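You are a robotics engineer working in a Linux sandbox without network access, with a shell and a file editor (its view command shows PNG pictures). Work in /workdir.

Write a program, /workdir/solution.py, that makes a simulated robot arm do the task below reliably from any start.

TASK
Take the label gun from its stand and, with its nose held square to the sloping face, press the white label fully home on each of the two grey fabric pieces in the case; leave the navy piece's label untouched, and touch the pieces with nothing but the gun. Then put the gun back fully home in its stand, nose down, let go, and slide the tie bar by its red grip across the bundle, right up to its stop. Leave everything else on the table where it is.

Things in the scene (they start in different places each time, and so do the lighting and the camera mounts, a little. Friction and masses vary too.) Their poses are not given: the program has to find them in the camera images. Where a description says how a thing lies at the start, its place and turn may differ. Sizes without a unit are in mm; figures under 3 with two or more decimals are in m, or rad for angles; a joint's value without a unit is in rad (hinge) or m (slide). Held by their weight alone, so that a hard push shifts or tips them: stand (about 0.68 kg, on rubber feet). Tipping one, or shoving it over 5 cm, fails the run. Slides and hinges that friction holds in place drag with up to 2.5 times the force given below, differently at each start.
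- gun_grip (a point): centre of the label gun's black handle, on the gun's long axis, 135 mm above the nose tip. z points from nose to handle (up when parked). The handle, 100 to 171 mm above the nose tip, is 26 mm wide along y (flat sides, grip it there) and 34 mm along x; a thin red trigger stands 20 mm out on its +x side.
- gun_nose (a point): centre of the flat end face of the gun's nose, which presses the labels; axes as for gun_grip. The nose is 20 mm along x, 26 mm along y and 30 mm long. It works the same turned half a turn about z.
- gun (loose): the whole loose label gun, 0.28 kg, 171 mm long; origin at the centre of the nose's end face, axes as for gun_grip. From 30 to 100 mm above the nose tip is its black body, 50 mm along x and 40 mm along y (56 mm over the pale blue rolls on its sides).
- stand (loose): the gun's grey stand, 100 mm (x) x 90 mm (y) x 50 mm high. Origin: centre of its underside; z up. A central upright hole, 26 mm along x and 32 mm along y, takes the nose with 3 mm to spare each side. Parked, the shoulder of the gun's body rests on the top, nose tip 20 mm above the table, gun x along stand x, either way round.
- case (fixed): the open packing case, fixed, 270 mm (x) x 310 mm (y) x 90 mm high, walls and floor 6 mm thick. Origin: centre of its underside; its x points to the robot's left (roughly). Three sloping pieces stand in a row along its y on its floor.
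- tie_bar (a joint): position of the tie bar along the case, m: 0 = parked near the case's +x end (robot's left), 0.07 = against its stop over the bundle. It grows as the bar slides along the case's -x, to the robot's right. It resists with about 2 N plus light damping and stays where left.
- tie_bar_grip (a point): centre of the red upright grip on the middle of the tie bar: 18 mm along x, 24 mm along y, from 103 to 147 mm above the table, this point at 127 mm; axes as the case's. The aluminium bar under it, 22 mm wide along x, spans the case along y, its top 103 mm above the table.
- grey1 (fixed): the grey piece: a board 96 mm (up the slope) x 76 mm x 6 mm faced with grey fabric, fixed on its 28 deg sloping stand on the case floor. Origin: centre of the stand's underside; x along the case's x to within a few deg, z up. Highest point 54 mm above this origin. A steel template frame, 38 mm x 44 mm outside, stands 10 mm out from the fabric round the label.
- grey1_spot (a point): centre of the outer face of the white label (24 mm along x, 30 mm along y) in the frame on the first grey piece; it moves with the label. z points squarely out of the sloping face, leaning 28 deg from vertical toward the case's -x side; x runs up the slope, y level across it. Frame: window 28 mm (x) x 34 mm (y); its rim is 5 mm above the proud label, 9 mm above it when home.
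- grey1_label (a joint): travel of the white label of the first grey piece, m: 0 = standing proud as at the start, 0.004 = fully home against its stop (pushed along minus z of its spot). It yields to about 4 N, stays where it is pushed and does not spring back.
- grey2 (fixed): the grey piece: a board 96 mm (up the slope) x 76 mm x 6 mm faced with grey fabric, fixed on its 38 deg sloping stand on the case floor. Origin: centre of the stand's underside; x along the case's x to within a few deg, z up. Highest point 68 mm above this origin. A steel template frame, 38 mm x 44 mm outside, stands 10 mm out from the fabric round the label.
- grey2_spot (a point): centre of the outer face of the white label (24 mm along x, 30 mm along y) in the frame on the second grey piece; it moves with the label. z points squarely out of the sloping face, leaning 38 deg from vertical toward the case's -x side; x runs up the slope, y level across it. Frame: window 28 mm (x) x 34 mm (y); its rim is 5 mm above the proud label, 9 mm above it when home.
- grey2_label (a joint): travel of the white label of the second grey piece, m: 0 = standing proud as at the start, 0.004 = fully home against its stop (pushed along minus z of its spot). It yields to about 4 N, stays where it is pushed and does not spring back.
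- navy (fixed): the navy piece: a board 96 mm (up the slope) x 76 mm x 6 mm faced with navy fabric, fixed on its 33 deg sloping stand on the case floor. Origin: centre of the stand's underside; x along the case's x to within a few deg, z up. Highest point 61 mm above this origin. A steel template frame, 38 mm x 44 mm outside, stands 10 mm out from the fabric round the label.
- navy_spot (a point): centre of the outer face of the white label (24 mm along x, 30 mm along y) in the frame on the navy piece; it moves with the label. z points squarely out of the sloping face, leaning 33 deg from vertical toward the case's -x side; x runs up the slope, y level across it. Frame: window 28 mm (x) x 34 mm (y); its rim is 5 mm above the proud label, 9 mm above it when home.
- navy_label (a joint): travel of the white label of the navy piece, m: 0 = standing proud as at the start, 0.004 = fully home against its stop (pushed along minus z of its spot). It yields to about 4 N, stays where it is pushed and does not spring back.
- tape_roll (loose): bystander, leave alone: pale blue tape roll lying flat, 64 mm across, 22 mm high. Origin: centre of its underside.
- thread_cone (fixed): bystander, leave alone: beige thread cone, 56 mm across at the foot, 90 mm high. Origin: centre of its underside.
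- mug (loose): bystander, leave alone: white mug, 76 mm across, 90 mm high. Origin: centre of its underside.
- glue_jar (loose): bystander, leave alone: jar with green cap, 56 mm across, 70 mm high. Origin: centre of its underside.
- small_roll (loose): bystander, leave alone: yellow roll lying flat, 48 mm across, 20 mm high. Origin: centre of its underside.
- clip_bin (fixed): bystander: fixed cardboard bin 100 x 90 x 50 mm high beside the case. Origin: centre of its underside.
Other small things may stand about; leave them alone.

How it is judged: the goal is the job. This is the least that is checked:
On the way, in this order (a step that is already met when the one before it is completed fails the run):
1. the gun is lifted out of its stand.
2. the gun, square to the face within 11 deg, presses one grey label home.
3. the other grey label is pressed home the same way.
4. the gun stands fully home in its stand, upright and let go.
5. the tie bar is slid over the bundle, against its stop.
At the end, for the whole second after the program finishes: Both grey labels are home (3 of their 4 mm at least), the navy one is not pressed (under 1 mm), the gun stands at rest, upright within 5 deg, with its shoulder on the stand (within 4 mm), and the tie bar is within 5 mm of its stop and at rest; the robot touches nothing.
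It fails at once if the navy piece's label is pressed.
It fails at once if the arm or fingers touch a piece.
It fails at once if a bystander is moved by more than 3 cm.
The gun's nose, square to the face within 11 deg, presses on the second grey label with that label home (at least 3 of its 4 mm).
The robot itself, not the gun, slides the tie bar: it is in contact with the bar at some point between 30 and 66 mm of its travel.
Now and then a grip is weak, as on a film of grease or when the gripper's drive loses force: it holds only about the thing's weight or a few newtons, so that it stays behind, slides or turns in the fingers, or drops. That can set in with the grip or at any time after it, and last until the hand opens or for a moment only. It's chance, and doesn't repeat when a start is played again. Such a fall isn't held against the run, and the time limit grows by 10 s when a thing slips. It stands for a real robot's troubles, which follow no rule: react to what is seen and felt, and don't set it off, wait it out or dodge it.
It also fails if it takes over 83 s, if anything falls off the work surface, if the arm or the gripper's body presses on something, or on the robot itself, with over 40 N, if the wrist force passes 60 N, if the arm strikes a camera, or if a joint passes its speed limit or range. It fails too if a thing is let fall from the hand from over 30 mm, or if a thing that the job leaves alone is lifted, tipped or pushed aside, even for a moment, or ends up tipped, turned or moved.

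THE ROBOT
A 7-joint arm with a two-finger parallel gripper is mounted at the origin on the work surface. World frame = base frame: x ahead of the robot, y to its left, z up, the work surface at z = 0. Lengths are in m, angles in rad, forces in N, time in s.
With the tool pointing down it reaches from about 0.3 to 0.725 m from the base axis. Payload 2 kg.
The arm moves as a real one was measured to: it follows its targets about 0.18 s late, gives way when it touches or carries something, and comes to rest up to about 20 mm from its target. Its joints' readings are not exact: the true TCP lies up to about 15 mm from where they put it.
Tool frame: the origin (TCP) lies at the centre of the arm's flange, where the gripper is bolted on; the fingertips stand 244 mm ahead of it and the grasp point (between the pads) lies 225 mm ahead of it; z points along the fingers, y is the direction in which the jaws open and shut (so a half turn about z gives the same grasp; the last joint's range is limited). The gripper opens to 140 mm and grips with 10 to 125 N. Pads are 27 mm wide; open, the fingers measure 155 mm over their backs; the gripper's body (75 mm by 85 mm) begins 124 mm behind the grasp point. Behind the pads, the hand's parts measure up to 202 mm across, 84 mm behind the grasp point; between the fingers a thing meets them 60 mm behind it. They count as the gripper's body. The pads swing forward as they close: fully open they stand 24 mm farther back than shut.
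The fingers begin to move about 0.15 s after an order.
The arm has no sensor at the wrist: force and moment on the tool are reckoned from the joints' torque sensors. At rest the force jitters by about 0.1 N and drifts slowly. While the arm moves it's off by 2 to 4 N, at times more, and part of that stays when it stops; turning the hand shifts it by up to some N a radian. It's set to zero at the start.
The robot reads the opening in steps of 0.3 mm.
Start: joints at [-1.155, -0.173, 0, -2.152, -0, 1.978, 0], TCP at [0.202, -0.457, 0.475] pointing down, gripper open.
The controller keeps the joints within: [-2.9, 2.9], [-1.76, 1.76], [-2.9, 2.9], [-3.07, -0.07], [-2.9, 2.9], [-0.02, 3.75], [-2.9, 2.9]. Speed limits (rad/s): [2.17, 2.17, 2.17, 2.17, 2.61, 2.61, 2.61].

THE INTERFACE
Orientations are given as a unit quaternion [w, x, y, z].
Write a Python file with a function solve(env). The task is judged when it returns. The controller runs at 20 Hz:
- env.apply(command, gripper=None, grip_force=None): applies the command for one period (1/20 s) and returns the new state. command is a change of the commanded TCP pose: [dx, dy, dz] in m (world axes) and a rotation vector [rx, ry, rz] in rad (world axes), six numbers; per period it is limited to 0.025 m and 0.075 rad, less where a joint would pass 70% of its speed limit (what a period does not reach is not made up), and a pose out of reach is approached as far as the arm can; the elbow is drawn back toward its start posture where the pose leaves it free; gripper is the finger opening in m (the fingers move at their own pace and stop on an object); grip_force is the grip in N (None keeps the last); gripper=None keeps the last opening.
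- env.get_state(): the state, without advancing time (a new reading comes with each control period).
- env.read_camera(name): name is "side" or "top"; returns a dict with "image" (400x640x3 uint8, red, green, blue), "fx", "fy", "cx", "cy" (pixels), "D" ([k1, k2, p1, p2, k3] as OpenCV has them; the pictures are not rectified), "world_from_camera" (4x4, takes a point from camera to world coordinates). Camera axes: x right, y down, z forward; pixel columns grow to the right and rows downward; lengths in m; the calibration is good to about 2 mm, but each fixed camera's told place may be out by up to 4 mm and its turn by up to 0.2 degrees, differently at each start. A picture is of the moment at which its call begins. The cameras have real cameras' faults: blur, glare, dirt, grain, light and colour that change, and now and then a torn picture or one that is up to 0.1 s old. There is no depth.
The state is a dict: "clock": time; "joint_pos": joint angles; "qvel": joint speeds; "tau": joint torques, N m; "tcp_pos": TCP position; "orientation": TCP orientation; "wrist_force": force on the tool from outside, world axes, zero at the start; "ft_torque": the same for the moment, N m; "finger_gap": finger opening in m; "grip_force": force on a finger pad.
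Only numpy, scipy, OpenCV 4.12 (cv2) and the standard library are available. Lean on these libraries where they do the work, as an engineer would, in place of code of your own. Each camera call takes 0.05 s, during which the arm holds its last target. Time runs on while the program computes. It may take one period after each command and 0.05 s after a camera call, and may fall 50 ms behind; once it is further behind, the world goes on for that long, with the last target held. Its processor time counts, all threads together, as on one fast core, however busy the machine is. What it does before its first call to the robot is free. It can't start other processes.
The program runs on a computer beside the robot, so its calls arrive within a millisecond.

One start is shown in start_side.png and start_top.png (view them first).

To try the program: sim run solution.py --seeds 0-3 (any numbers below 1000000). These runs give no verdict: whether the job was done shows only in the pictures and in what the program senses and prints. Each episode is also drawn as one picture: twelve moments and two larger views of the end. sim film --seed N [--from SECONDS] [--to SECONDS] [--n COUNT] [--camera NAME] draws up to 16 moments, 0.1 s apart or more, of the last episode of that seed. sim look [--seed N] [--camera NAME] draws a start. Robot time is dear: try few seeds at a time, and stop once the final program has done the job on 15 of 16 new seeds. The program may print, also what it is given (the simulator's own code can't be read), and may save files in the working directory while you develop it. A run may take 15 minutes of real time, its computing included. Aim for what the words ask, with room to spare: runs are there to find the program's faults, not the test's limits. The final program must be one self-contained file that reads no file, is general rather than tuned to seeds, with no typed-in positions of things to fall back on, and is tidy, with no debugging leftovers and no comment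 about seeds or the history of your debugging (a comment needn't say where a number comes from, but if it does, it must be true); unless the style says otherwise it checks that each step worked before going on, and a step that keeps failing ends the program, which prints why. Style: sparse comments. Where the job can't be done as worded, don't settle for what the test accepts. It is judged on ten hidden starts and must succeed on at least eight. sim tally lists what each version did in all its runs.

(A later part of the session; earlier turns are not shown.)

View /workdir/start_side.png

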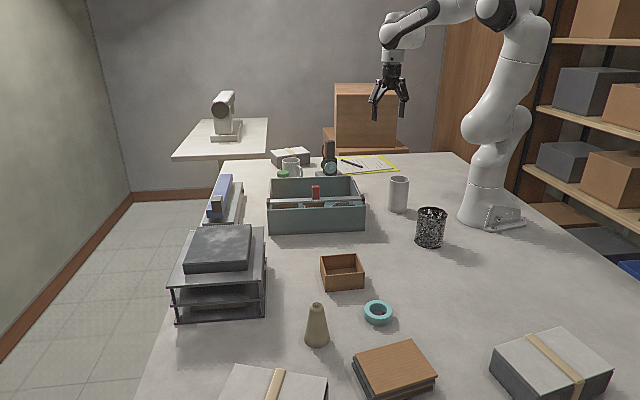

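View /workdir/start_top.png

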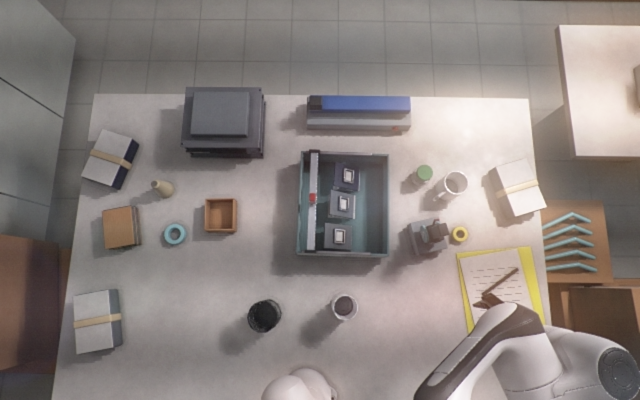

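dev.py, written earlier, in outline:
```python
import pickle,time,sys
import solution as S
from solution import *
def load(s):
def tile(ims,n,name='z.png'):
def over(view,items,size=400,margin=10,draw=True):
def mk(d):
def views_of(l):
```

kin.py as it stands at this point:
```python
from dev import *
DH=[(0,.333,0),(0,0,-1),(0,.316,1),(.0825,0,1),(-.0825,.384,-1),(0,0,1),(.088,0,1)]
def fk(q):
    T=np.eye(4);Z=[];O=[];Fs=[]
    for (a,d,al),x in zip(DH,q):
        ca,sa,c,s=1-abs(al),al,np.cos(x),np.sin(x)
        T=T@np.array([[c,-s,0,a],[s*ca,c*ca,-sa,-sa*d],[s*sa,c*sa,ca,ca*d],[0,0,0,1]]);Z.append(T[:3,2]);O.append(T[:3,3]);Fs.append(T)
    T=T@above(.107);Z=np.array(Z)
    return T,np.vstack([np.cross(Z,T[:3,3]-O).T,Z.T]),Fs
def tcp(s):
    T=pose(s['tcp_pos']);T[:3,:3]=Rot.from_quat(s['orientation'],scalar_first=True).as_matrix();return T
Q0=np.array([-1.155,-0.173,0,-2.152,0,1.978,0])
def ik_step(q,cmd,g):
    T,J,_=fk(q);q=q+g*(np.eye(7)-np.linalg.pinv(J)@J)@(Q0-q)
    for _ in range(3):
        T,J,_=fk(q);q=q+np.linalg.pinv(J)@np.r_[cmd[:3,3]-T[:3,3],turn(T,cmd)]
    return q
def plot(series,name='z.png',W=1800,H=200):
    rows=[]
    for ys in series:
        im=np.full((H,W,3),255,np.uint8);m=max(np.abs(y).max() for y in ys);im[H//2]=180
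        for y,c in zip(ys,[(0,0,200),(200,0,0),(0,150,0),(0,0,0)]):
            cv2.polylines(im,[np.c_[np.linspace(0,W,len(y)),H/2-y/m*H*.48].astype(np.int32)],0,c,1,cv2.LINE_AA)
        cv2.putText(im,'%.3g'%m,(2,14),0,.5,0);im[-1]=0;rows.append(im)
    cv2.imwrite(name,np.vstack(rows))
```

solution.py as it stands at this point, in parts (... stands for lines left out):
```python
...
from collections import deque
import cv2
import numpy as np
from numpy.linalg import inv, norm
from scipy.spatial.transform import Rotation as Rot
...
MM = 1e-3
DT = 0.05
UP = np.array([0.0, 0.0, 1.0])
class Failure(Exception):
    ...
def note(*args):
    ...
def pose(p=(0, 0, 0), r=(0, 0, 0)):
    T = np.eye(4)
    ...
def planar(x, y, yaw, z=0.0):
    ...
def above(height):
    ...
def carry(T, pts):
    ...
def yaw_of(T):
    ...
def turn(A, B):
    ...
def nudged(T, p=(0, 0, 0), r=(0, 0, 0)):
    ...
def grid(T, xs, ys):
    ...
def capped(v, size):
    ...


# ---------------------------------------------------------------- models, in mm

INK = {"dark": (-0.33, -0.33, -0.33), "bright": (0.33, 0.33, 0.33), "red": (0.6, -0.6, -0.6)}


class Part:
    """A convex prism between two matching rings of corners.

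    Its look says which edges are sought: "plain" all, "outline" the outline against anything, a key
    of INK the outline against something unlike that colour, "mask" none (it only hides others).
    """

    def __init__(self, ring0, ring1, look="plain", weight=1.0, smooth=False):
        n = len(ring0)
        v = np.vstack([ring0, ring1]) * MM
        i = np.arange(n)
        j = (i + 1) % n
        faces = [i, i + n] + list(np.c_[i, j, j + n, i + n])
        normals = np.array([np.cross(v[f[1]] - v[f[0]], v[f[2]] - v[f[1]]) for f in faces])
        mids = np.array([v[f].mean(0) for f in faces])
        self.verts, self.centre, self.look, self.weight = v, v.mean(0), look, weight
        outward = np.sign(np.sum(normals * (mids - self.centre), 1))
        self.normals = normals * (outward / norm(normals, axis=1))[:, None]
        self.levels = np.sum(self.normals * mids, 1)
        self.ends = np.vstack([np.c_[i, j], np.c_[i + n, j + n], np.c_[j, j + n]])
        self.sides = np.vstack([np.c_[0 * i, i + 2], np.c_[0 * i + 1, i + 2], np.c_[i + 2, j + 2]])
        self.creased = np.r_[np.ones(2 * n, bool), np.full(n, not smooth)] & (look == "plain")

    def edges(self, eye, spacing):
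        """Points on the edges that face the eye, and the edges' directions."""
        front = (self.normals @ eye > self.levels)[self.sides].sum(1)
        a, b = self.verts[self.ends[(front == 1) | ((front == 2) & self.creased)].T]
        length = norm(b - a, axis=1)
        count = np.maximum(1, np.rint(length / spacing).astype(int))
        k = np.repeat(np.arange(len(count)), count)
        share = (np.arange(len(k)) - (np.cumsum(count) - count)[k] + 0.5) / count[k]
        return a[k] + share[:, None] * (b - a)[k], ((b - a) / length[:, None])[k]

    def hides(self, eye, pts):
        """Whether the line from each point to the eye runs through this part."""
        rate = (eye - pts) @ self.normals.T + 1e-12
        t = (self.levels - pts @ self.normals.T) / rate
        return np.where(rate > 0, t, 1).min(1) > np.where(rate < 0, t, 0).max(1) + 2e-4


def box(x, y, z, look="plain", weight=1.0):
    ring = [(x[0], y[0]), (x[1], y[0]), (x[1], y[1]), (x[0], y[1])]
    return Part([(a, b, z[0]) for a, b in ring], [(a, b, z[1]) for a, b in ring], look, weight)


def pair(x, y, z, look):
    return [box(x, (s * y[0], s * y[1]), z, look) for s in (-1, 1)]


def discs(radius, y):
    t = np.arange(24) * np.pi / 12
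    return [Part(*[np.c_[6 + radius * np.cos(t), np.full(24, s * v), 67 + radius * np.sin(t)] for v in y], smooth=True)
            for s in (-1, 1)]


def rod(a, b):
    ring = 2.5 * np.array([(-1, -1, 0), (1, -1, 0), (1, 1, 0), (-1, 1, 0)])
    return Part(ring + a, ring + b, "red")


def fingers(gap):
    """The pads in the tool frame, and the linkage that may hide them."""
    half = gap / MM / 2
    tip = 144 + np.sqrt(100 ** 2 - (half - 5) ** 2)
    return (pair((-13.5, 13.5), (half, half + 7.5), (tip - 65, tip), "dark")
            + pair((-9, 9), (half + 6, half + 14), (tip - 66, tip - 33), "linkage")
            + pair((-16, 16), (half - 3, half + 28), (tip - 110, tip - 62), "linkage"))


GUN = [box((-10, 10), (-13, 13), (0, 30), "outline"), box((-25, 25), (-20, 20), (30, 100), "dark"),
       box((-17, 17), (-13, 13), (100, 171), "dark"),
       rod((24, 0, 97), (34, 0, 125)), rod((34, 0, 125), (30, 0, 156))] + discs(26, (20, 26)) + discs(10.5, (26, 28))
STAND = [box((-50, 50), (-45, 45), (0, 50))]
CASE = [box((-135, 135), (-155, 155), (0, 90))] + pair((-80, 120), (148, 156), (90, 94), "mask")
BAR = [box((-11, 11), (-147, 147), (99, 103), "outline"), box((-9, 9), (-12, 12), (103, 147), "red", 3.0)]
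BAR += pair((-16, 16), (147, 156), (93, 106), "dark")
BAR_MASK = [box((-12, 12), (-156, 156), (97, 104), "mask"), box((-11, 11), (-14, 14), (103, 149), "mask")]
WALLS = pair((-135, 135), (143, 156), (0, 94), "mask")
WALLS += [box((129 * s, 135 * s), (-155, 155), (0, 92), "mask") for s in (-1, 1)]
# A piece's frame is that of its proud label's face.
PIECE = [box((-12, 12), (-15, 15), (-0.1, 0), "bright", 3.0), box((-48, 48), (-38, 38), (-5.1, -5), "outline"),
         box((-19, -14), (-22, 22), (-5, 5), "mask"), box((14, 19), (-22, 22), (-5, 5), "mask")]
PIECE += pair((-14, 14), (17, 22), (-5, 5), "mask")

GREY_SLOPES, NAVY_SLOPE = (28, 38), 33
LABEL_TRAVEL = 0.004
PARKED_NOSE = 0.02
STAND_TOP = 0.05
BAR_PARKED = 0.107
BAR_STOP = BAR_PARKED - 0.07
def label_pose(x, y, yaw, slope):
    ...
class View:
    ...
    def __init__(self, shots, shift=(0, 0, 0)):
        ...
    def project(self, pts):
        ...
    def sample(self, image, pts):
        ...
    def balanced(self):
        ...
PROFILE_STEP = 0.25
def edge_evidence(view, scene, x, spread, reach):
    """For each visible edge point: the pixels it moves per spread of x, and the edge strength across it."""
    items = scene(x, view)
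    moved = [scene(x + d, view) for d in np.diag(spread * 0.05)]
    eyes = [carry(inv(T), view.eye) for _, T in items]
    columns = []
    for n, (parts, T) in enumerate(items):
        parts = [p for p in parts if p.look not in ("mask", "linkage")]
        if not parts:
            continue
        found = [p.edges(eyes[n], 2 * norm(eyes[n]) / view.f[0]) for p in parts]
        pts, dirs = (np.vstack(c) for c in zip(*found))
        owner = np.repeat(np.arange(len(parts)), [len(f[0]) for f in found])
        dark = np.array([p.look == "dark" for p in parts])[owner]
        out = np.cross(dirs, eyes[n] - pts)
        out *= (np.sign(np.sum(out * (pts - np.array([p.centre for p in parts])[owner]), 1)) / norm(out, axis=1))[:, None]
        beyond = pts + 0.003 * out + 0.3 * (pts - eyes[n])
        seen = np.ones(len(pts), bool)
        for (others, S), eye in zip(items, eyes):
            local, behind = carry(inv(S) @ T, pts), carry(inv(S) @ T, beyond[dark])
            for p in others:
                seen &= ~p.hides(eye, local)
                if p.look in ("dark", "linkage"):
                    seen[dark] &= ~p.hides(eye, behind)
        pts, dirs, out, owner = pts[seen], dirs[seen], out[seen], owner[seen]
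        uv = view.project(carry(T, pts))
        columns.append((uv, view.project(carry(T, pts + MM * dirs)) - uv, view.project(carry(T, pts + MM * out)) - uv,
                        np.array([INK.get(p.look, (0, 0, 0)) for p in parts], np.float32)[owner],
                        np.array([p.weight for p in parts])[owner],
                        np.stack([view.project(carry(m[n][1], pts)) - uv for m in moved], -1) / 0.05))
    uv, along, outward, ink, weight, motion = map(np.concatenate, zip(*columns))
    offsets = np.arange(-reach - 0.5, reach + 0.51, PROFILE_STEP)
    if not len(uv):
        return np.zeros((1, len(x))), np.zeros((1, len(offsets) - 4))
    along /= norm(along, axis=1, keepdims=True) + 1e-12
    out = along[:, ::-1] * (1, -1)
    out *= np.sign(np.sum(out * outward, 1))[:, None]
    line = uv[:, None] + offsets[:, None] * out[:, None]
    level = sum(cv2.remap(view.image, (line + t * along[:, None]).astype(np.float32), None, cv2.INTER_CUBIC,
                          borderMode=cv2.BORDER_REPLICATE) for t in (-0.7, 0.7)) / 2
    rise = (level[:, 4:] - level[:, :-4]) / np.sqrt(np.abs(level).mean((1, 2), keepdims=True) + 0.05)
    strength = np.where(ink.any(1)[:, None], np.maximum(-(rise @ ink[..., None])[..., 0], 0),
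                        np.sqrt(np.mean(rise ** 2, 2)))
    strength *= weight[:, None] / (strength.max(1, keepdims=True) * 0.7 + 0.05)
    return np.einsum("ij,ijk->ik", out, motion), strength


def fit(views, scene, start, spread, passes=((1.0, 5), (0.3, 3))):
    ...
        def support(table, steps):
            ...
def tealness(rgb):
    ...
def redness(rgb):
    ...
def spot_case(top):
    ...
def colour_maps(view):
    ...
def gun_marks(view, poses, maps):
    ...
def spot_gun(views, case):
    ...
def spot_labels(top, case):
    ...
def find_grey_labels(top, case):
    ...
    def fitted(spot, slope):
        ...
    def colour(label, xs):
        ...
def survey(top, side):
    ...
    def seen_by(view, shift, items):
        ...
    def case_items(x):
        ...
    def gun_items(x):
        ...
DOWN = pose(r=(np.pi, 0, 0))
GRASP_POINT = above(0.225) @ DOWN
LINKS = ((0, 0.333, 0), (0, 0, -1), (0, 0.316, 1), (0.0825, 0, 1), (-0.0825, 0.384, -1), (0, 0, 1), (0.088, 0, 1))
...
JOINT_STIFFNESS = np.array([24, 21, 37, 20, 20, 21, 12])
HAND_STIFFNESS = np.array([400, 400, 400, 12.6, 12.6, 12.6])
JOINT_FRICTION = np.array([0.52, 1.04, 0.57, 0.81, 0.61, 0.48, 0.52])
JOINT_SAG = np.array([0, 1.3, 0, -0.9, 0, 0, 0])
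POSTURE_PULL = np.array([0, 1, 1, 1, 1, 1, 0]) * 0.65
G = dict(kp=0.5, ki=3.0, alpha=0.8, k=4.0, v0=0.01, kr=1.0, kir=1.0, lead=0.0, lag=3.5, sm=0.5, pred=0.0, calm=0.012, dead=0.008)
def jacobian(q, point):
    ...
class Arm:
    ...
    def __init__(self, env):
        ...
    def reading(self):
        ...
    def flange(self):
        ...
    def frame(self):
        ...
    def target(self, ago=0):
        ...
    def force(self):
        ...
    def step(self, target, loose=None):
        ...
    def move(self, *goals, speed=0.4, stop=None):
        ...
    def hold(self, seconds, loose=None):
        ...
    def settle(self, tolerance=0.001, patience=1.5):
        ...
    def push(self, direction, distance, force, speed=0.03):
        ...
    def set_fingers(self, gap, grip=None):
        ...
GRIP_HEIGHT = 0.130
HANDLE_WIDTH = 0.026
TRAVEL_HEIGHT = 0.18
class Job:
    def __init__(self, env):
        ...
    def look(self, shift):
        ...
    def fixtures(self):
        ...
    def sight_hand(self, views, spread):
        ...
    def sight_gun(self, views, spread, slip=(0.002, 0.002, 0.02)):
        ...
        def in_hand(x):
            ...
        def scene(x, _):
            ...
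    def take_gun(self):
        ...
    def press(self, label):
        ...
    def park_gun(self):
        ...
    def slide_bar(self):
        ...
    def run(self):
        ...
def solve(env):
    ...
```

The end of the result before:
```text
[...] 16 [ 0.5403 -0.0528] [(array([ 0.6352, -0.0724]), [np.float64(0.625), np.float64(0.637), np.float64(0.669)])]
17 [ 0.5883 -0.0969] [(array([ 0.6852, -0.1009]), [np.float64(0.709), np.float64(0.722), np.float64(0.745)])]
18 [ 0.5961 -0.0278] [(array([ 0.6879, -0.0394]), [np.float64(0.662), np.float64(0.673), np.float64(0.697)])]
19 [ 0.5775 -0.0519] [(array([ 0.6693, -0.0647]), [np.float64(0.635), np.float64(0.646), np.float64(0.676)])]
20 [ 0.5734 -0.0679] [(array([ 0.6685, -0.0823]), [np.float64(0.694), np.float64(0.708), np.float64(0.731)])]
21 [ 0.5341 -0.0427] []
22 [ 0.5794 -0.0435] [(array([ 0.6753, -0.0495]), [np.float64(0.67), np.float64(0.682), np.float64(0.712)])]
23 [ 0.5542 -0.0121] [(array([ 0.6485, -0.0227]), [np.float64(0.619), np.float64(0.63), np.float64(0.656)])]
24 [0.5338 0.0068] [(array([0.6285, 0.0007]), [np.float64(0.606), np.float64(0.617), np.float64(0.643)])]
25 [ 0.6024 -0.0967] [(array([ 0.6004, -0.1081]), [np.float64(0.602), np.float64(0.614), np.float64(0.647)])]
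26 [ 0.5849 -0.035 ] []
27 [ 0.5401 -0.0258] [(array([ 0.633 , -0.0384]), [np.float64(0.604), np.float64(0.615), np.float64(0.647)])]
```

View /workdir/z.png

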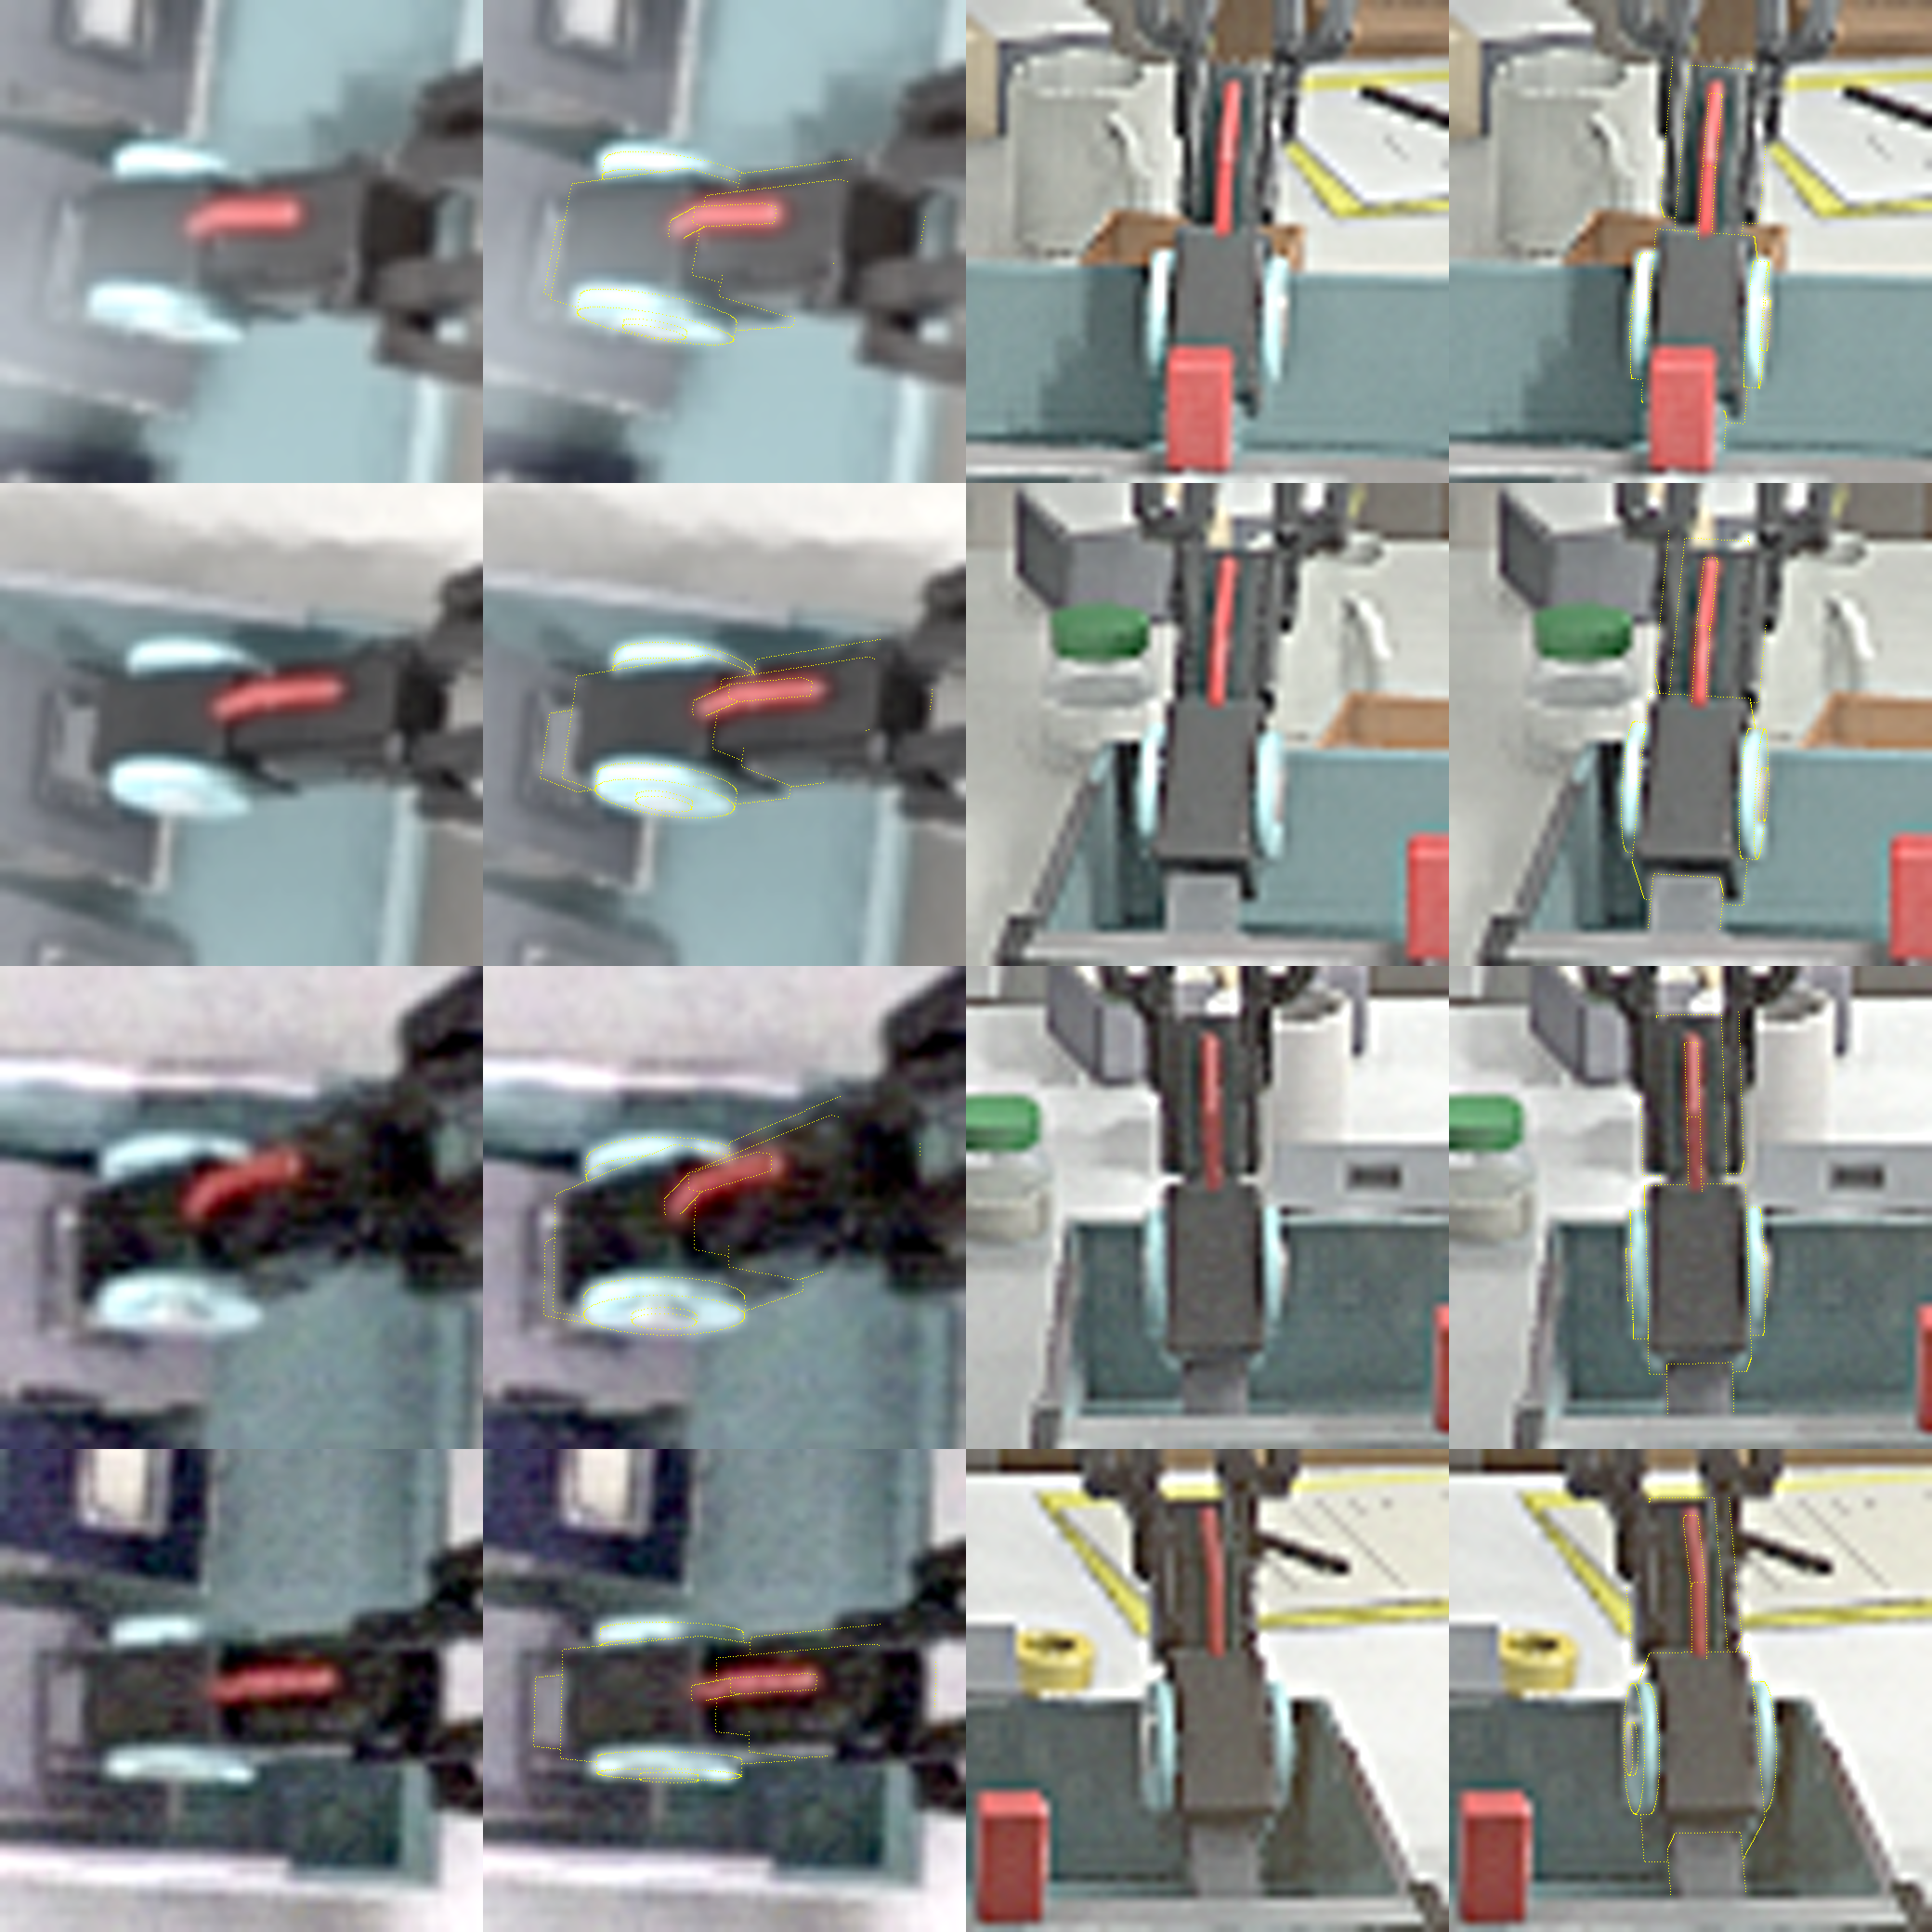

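```bash
cd /workdir; python3 - <<'E'
s=open('solution.py').read()
a=s.index('class Part:');b=s.index('STAND = [')
s=s[:a]+'''class Part:
    """A convex prism between two matching rings of corners, swollen by a radius.

    Its look says which edges are sought: "plain" all; "outline" the outline, against anything; a key
    of INK the outline, against something unlike that colour; "mask" and "linkage" none.
    """

    def __init__(self, ring0, ring1, look="plain", radius=0.0, weight=1.0):
        n = len(ring0)
        v = np.vstack([ring0, ring1]) * MM
        i = np.arange(n)
        j = (i + 1) % n
        faces = [i, i + n] + list(np.c_[i, j, j + n, i + n])
        normals = np.array([np.cross(v[f[1]] - v[f[0]], v[f[2]] - v[f[1]]) for f in faces])
        mids = np.array([v[f].mean(0) for f in faces])
        self.verts, self.centre, self.look, self.radius, self.weight = v, v.mean(0), look, radius * MM, weight
        outward = np.sign(np.sum(normals * (mids - self.centre), 1))
        self.normals = normals * (outward / norm(normals, axis=1))[:, None]
        self.levels = np.sum(self.normals * mids, 1)
        self.ends = np.vstack([np.c_[i, j], np.c_[i + n, j + n], np.c_[j, j + n]])
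        self.sides = np.vstack([np.c_[0 * i, i + 2], np.c_[0 * i + 1, i + 2], np.c_[i + 2, j + 2]])
        self.creased = np.r_[np.ones(2 * n, bool), np.full(n, n == 4)] & (look == "plain")

    def edges(self, eye, spacing):
        """Points on the edges that face the eye, with the directions along them and outward."""
        front = (self.normals @ eye > self.levels)[self.sides].sum(1)
        a, b = self.verts[self.ends[(front == 1) | ((front == 2) & self.creased)].T]
        length = norm(b - a, axis=1)
        out = np.cross(b - a, eye - a)
        out *= (np.sign(np.sum(out * (a - self.centre), 1)) / norm(out, axis=1))[:, None]
        count = np.maximum(1, np.rint(length / spacing).astype(int))
        k = np.repeat(np.arange(len(count)), count)
        share = (np.arange(len(k)) - (np.cumsum(count) - count)[k] + 0.5) / count[k]
        return (a + self.radius * out)[k] + share[:, None] * (b - a)[k], ((b - a) / length[:, None])[k], out[k]

    def hides(self, eye, pts):
        """Whether the line from each point to the eye runs through this part."""
        rate = (eye - pts) @ self.normals.T + 1e-12
        t = (self.levels + 0.7 * self.radius - pts @ self.normals.T) / rate
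        return np.where(rate > 0, t, 1).min(1) > np.where(rate < 0, t, 0).max(1) + 2e-4


def box(x, y, z, look="plain", radius=0.0, weight=1.0):
    x, y, z = (np.sort(span) + (radius, -radius) for span in (x, y, z))
    ring = [(x[0], y[0]), (x[1], y[0]), (x[1], y[1]), (x[0], y[1])]
    return Part([(a, b, z[0]) for a, b in ring], [(a, b, z[1]) for a, b in ring], look, radius, weight)


def pair(x, y, z, look, radius=0.0):
    return [box(x, (s * y[0], s * y[1]), z, look, radius) for s in (-1, 1)]


def discs(radius, y, look, dz=67, dx=6):
    t = np.arange(24) * np.pi / 12
    return [Part(*[np.c_[dx + radius * np.cos(t), np.full(24, s * v), dz + radius * np.sin(t)] for v in y], look)
            for s in (-1, 1)]


def rod(a, b, r=2.5):
    ring = 0.3 * np.array([(-1, -1, 0), (1, -1, 0), (1, 1, 0), (-1, 1, 0)])
    return Part(ring + a, ring + b, "red", r)


M = dict(rb=3, rh=3, rn=1, dz=67, dx=6, dr=26, dy=26, hr=10.5, hy=28, tr=2.5, tz=156, tx=30, kx=34, kz=125, pw=13.5, pt=7, tip=0, rp=1, pi=0)


def fingers(gap):
    """The pads in the tool frame, and the linkage that may hide them."""
    half = gap / MM / 2
    tip = 144 + np.sqrt(100 ** 2 - (half - 5) ** 2) + M["tip"]
    return (pair((-M["pw"], M["pw"]), (half + M["pi"], half + M["pt"]), (tip - 65, tip), "dark", M["rp"])
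            + pair((-9, 9), (half + 4, half + 12), (tip - 66, tip - 33), "linkage")
            + pair((-16, 16), (half - 3, half + 28), (tip - 110, tip - 62), "linkage"))


def gun_model():
    return [box((-10, 10), (-13, 13), (0, 34), "outline", M["rn"]), box((-25, 25), (-20, 20), (30, 100), "dark", M["rb"]),
       box((-17, 17), (-13, 13), (94, 171), "dark", M["rh"]),
       rod((24, 0, 97), (M["kx"], 0, M["kz"]), M["tr"]), rod((M["kx"], 0, M["kz"]), (M["tx"], 0, M["tz"]), M["tr"])] + discs(M["dr"], (20, M["dy"]), DL[0], M["dz"], M["dx"]) + discs(M["hr"], (M["dy"], M["hy"]), DL[1], M["dz"], M["dx"])


DL = ["outline", "outline"]
GUN = gun_model()
'''+s[b:]
old=s[s.index("        pts, dirs = (np.vstack(c)"):s.index("        pts, dirs, out, owner = pts[seen]")]
new='''        pts, dirs, out = (np.vstack(c) for c in zip(*found))
        owner = np.repeat(np.arange(len(parts)), [len(f[0]) for f in found])
        # A dark outline shows only where no other dark part lies just outside it.
        dark = np.array([p.look == "dark" for p in parts])[owner]
        outside = pts + 0.003 * out + 0.3 * (pts - eyes[n])
        seen = np.ones(len(pts), bool)
        for (others, S), eye in zip(items, eyes):
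            local, behind = carry(inv(S) @ T, pts), carry(inv(S) @ T, outside[dark])
            for p in others:
                own = owner == (parts.index(p) if p in parts else -1)
                seen &= own | ~p.hides(eye, local)
                if p.look in ("dark", "linkage"):
                    seen[dark] &= own[dark] | ~p.hides(eye, behind)
'''
s=s.replace(old,new).replace('"red", 3.0)','"red", weight=3)').replace('"bright", 3.0)','"bright", weight=3)')
open('solution.py','w').write(s)
E
cat > cal.py <<'E'
from dev import *
from kin import tcp
from multiprocessing import Pool
D=[]
for sd in map(int,sys.argv[1].split(',')):
    L=log(sd);tool=None
    for l in L['looks']:
        fl=pose(l['error'])@tcp(l['state'])
        if l['state']['finger_gap']<.03 and l['state']['finger_gap']>.02 and abs(fl[2,2])<.93:
            if tool is None: tool=l['tool']
            j=l['job'];D.append((sd,views_of(l),fl,tool,l['state']['finger_gap'],[(WALLS,j['case']),(BAR_MASK,j['case']@pose((j['bar'],0,0)))],j['labels'],l['state']['clock']))
def one(a):
    M,i,free=a;S.M.update(M);gun=gun_model();sd,V,fl,tool,gap,fx,labs,t=D[i];parts=fingers(gap);pv=above(.13)
    def scene(x,_):
        hand=nudged(fl@tool,x[:3],x[6:])@inv(tool)
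        return [(parts,hand),(gun,hand@tool@pv@pose((x[3],0,x[4]),(0,x[5],0))@inv(pv))]+fx
    x,q=fit(V,scene,X[i] if X else np.zeros(9),(.005,.005,.005,*((.002,.002,.04) if free else (.001,.001,.005)),.01,.01,.01),((.3,3),(.2,3)) if X else ((1,8),(.4,3),(.2,3)))
    g=scene(x,0)[1][1];lab=min(labs,key=lambda T:norm((T-g)[:3,3]))
    return x,q,(inv(lab)@g)[:3,3]*1000
X=None
X=[one((S.M,i,0))[0] for i in range(len(D))]
ST=[]
for s in range(0,14):
    V=load(s);r=survey(*V);V[1].eye+=r[4];ST.append((V,r[2]))
def st(a):
    M,i=a;S.M.update(M);gun=gun_model();V,T=ST[i]
    return fit(V,lambda x,v:[(STAND,pose(x[:3])@T@pose(r=(0,0,x[3]))),(gun,pose(x[:3])@T@pose((0,0,.02),(0,0,x[3])))],np.zeros(4),(.002,.002,.002,.03),((.5,3),))[1].sum()
with Pool(4) as p:
    def ev(M): return np.mean([r[1].sum() for r in p.map(one,[(M,i,0) for i in range(len(D))])]),np.mean(p.map(st,[(M,i) for i in range(len(ST))]))
    M=dict(S.M)
    for k in sys.argv[2].split(',') if len(sys.argv)>2 else M:
        if not k: continue
        ds=[d for d in (-2,-1,0,1,2) if M[k]+d*(.5 if k in('dr','dy','hr','hy','tr','dz','dx') else 1)>=0 or k in('tip','pi')];ds=np.array(ds)*(.5 if k in('dr','dy','hr','hy','tr','dz','dx') else 1)
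        r=np.array([ev({**M,k:M[k]+d}) for d in ds]);print(k,M[k]+ds,r[:,0],r[:,1],flush=True);M[k]+=float(ds[r.sum(1).argmax()])
    print(M)
    for i in range(len(D)):
        for f in (0,1):
            x,q,g=one((M,i,f));print(D[i][0],round(D[i][-1],1),x[3:],q,g)
E
export OMP_NUM_THREADS=1 OPENBLAS_NUM_THREADS=1; time python3 cal.py 0,6
```

```text
rb [1 2 3 4 5] [0.6955 0.713  0.7221 0.7288 0.7325] [0.8814 0.9002 0.9137 0.9217 0.9211]
rh [1 2 3 4 5] [0.7323 0.7329 0.7325 0.7355 0.7356] [0.8968 0.9107 0.9211 0.9268 0.9263]
rn [0 1 2 3] [0.7356 0.7355 0.736  0.7365] [0.9268 0.9268 0.9268 0.9268]
dz [66.  66.5 67.  67.5 68. ] [0.7379 0.7384 0.7365 0.7346 0.7324] [0.9181 0.9269 0.9268 0.9187 0.9032]
dx [5.  5.5 6.  6.5 7. ] [0.7405 0.7393 0.7384 0.7367 0.7337] [0.9153 0.9265 0.9269 0.9173 0.8992]
dr [25.  25.5 26.  26.5 27. ] [0.7391 0.7421 0.7393 0.7338 0.7227] [0.9009 0.9189 0.9265 0.922  0.9059]
dy [25.  25.5 26.  26.5 27. ] [0.7026 0.7262 0.7393 0.7443 0.734 ] [0.9204 0.9249 0.9265 0.9242 0.9174]
hr [ 9.5 10.  10.5 11.  11.5] [0.7428 0.744  0.7443 0.7437 0.7438] [0.9126 0.9214 0.9242 0.9198 0.9105]
hy [27.  27.5 28.  28.5 29. ] [0.7194 0.7326 0.7443 0.747  0.7381] [0.9156 0.9206 0.9242 0.926  0.9262]
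tr [1.5 2.  2.5 3.  3.5] [0.71   0.7294 0.747  0.7604 0.7695] [0.9001 0.9216 0.926  0.9125 0.8859]
tz [154 155 156 157 158] [0.7451 0.7469 0.747  0.7437 0.7448] [0.9225 0.9263 0.926  0.925  0.9236]
tx [28 29 30 31 32] [0.7438 0.7445 0.7469 0.7477 0.7485] [0.9011 0.9176 0.9263 0.9218 0.9071]
kx [32 33 34 35 36] [0.7393 0.7411 0.7469 0.7494 0.7511] [0.8991 0.9195 0.9263 0.9124 0.8852]
kz [123 124 125 126 127] [0.7464 0.7452 0.7469 0.7453 0.7421] [0.9185 0.9225 0.9263 0.925  0.9236]
pw [11.5 12.5 13.5 14.5 15.5] [0.7403 0.7425 0.7469 0.7453 0.7383] [0.9263 0.9263 0.9263 0.9263 0.9263]
pt [5 6 7 8 9] [0.7133 0.7353 0.7469 0.7275 0.6851] [0.9263 0.9263 0.9263 0.9263 0.9263]
tip [-2 -1  0  1  2] [0.7356 0.7402 0.7469 0.7463 0.7443] [0.9263 0.9263 0.9263 0.9263 0.9263]
rp [0 1 2 3] [0.7469 0.7469 0.7432 0.741 ] [0.9263 0.9263 0.9263 0.9263]
pi [-2 -1  0  1  2] [0.7441 0.745  0.7469 0.7461 0.7355] [0.9263 0.9263 0.9263 0.9263 0.9263]
{'rb': 5.0, 'rh': 4.0, 'rn': 3.0, 'dz': 66.5, 'dx': 5.5, 'dr': 26.0, 'dy': 26.5, 'hr': 10.5, 'hy': 28.5, 'tr': 2.5, 'tz': 155.0, 'tx': 30.0, 'kx': 34.0, 'kz': 125.0, 'pw': 13.5, 'pt': 7.0, 'tip': 0.0, 'rp': 1.0, 'pi': 0.0}
0 16.5 [ 0.0022  0.0011  0.0017 -0.0093  0.002  -0.0032] [0.2873 0.4128] [  7.5975 -12.4229  37.83  ]
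0 16.5 [ 0.0038  0.0016  0.0221 -0.0027  0.0005 -0.0023] [0.3007 0.4171] [  6.9694 -12.4248  38.1558]
0 18.8 [-0.      0.0002 -0.0052  0.017  -0.0188  0.0094] [0.281  0.4668] [ 4.3285 -3.6329 13.3365]
0 18.8 [-0.0008  0.0004 -0.0303  0.0113 -0.0177  0.0109] [0.2916 0.4718] [ 5.579  -3.5849 13.6874]
0 22.5 [ 0.0011  0.001   0.0003 -0.0052 -0.0069  0.0071] [0.2766 0.4732] [ 2.7057 -2.0739  1.9121]
0 22.5 [ 0.0023  0.0018  0.0129 -0.0047 -0.0078  0.0077] [0.2881 0.475 ] [ 2.311  -2.1116  2.3406]
0 25.8 [ 0.0006  0.0002 -0.0013 -0.0003 -0.011  -0.004 ] [0.2913 0.3725] [ 7.8464  3.8548 35.3902]
0 25.8 [ 0.001   0.0004  0.0005 -0.0008 -0.011  -0.0045] [0.2954 0.3704] [ 7.7769  3.842  35.3929]
0 28.1 [ 0.0011  0.0002 -0.0006  0.0015 -0.001  -0.0001] [0.281 0.441] [5.6575 3.2202 8.6077]
0 28.1 [ 0.0018  0.0006 -0.0046  0.0006 -0.0013  0.0005] [0.2842 0.4479] [5.8865 3.2025 8.6404]
0 31.1 [ 0.0009  0.0002 -0.0014  0.0047 -0.0093  0.0006] [0.2748 0.4429] [ 2.5381 -2.1805  1.8499]
0 31.1 [ 0.0014  0.0006 -0.0107  0.0018 -0.0089  0.0017] [0.2799 0.4475] [ 3.0805 -2.1248  1.9497]
6 14.0 [ 0.0009 -0.0003  0.005  -0.0223 -0.0045 -0.0141] [0.3274 0.4668] [ 1.6205 -0.0694 37.3467]
6 14.0 [ 0.0021 -0.0004  0.0263 -0.0147 -0.0065 -0.0089] [0.3432 0.4601] [ 0.7401 -0.0948 37.5081]
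6 16.4 [ 0.0001  0.0002  0.0046 -0.0245  0.0028 -0.0061] [0.3179 0.4907] [ 3.5574  2.6766 11.9674]
6 16.4 [ 0.0015  0.0006  0.0427 -0.0178  0.0014 -0.005 ] [0.3407 0.4963] [ 1.3525  2.6066 12.824 ]
6 19.6 [ 0.0008  0.0003  0.0011 -0.0042  0.002  -0.0054] [0.3075 0.4807] [6.175  2.4638 2.9505]
6 19.6 [ 0.0029  0.0006  0.0407 -0.0059  0.0031 -0.0075] [0.3254 0.4771] [3.1851 2.4953 3.0908]
6 22.3 [-0.     -0.0003 -0.0031  0.0118 -0.0006 -0.0114] [0.2977 0.4392] [ 5.4117 -0.5616 34.1684]
6 22.3 [-0.0003 -0.0003 -0.0225  0.0079 -0.0017 -0.0126] [0.3009 0.4379] [ 6.7431 -0.6785 34.4494]
6 24.5 [ 0.0003  0.0001 -0.0007  0.004  -0.01   -0.0125] [0.2966 0.4626] [ 3.9424 -4.3075 14.6113]
6 24.5 [ 0.0001  0.0001 -0.0173  0.0011 -0.0113 -0.0135] [0.3008 0.468 ] [ 5.0313 -4.4391 14.5727]
6 28.2 [-0.0001  0.0005 -0.0008  0.003  -0.0021 -0.0122] [0.301  0.4743] [8.5776 0.501  3.0894]
6 28.2 [-0.0004  0.0007 -0.0082  0.0007 -0.0026 -0.0121] [0.3004 0.4734] [8.8919 0.4847 3.1491]

real	0m24.165s
user	1m14.469s
sys	0m0.644s
```

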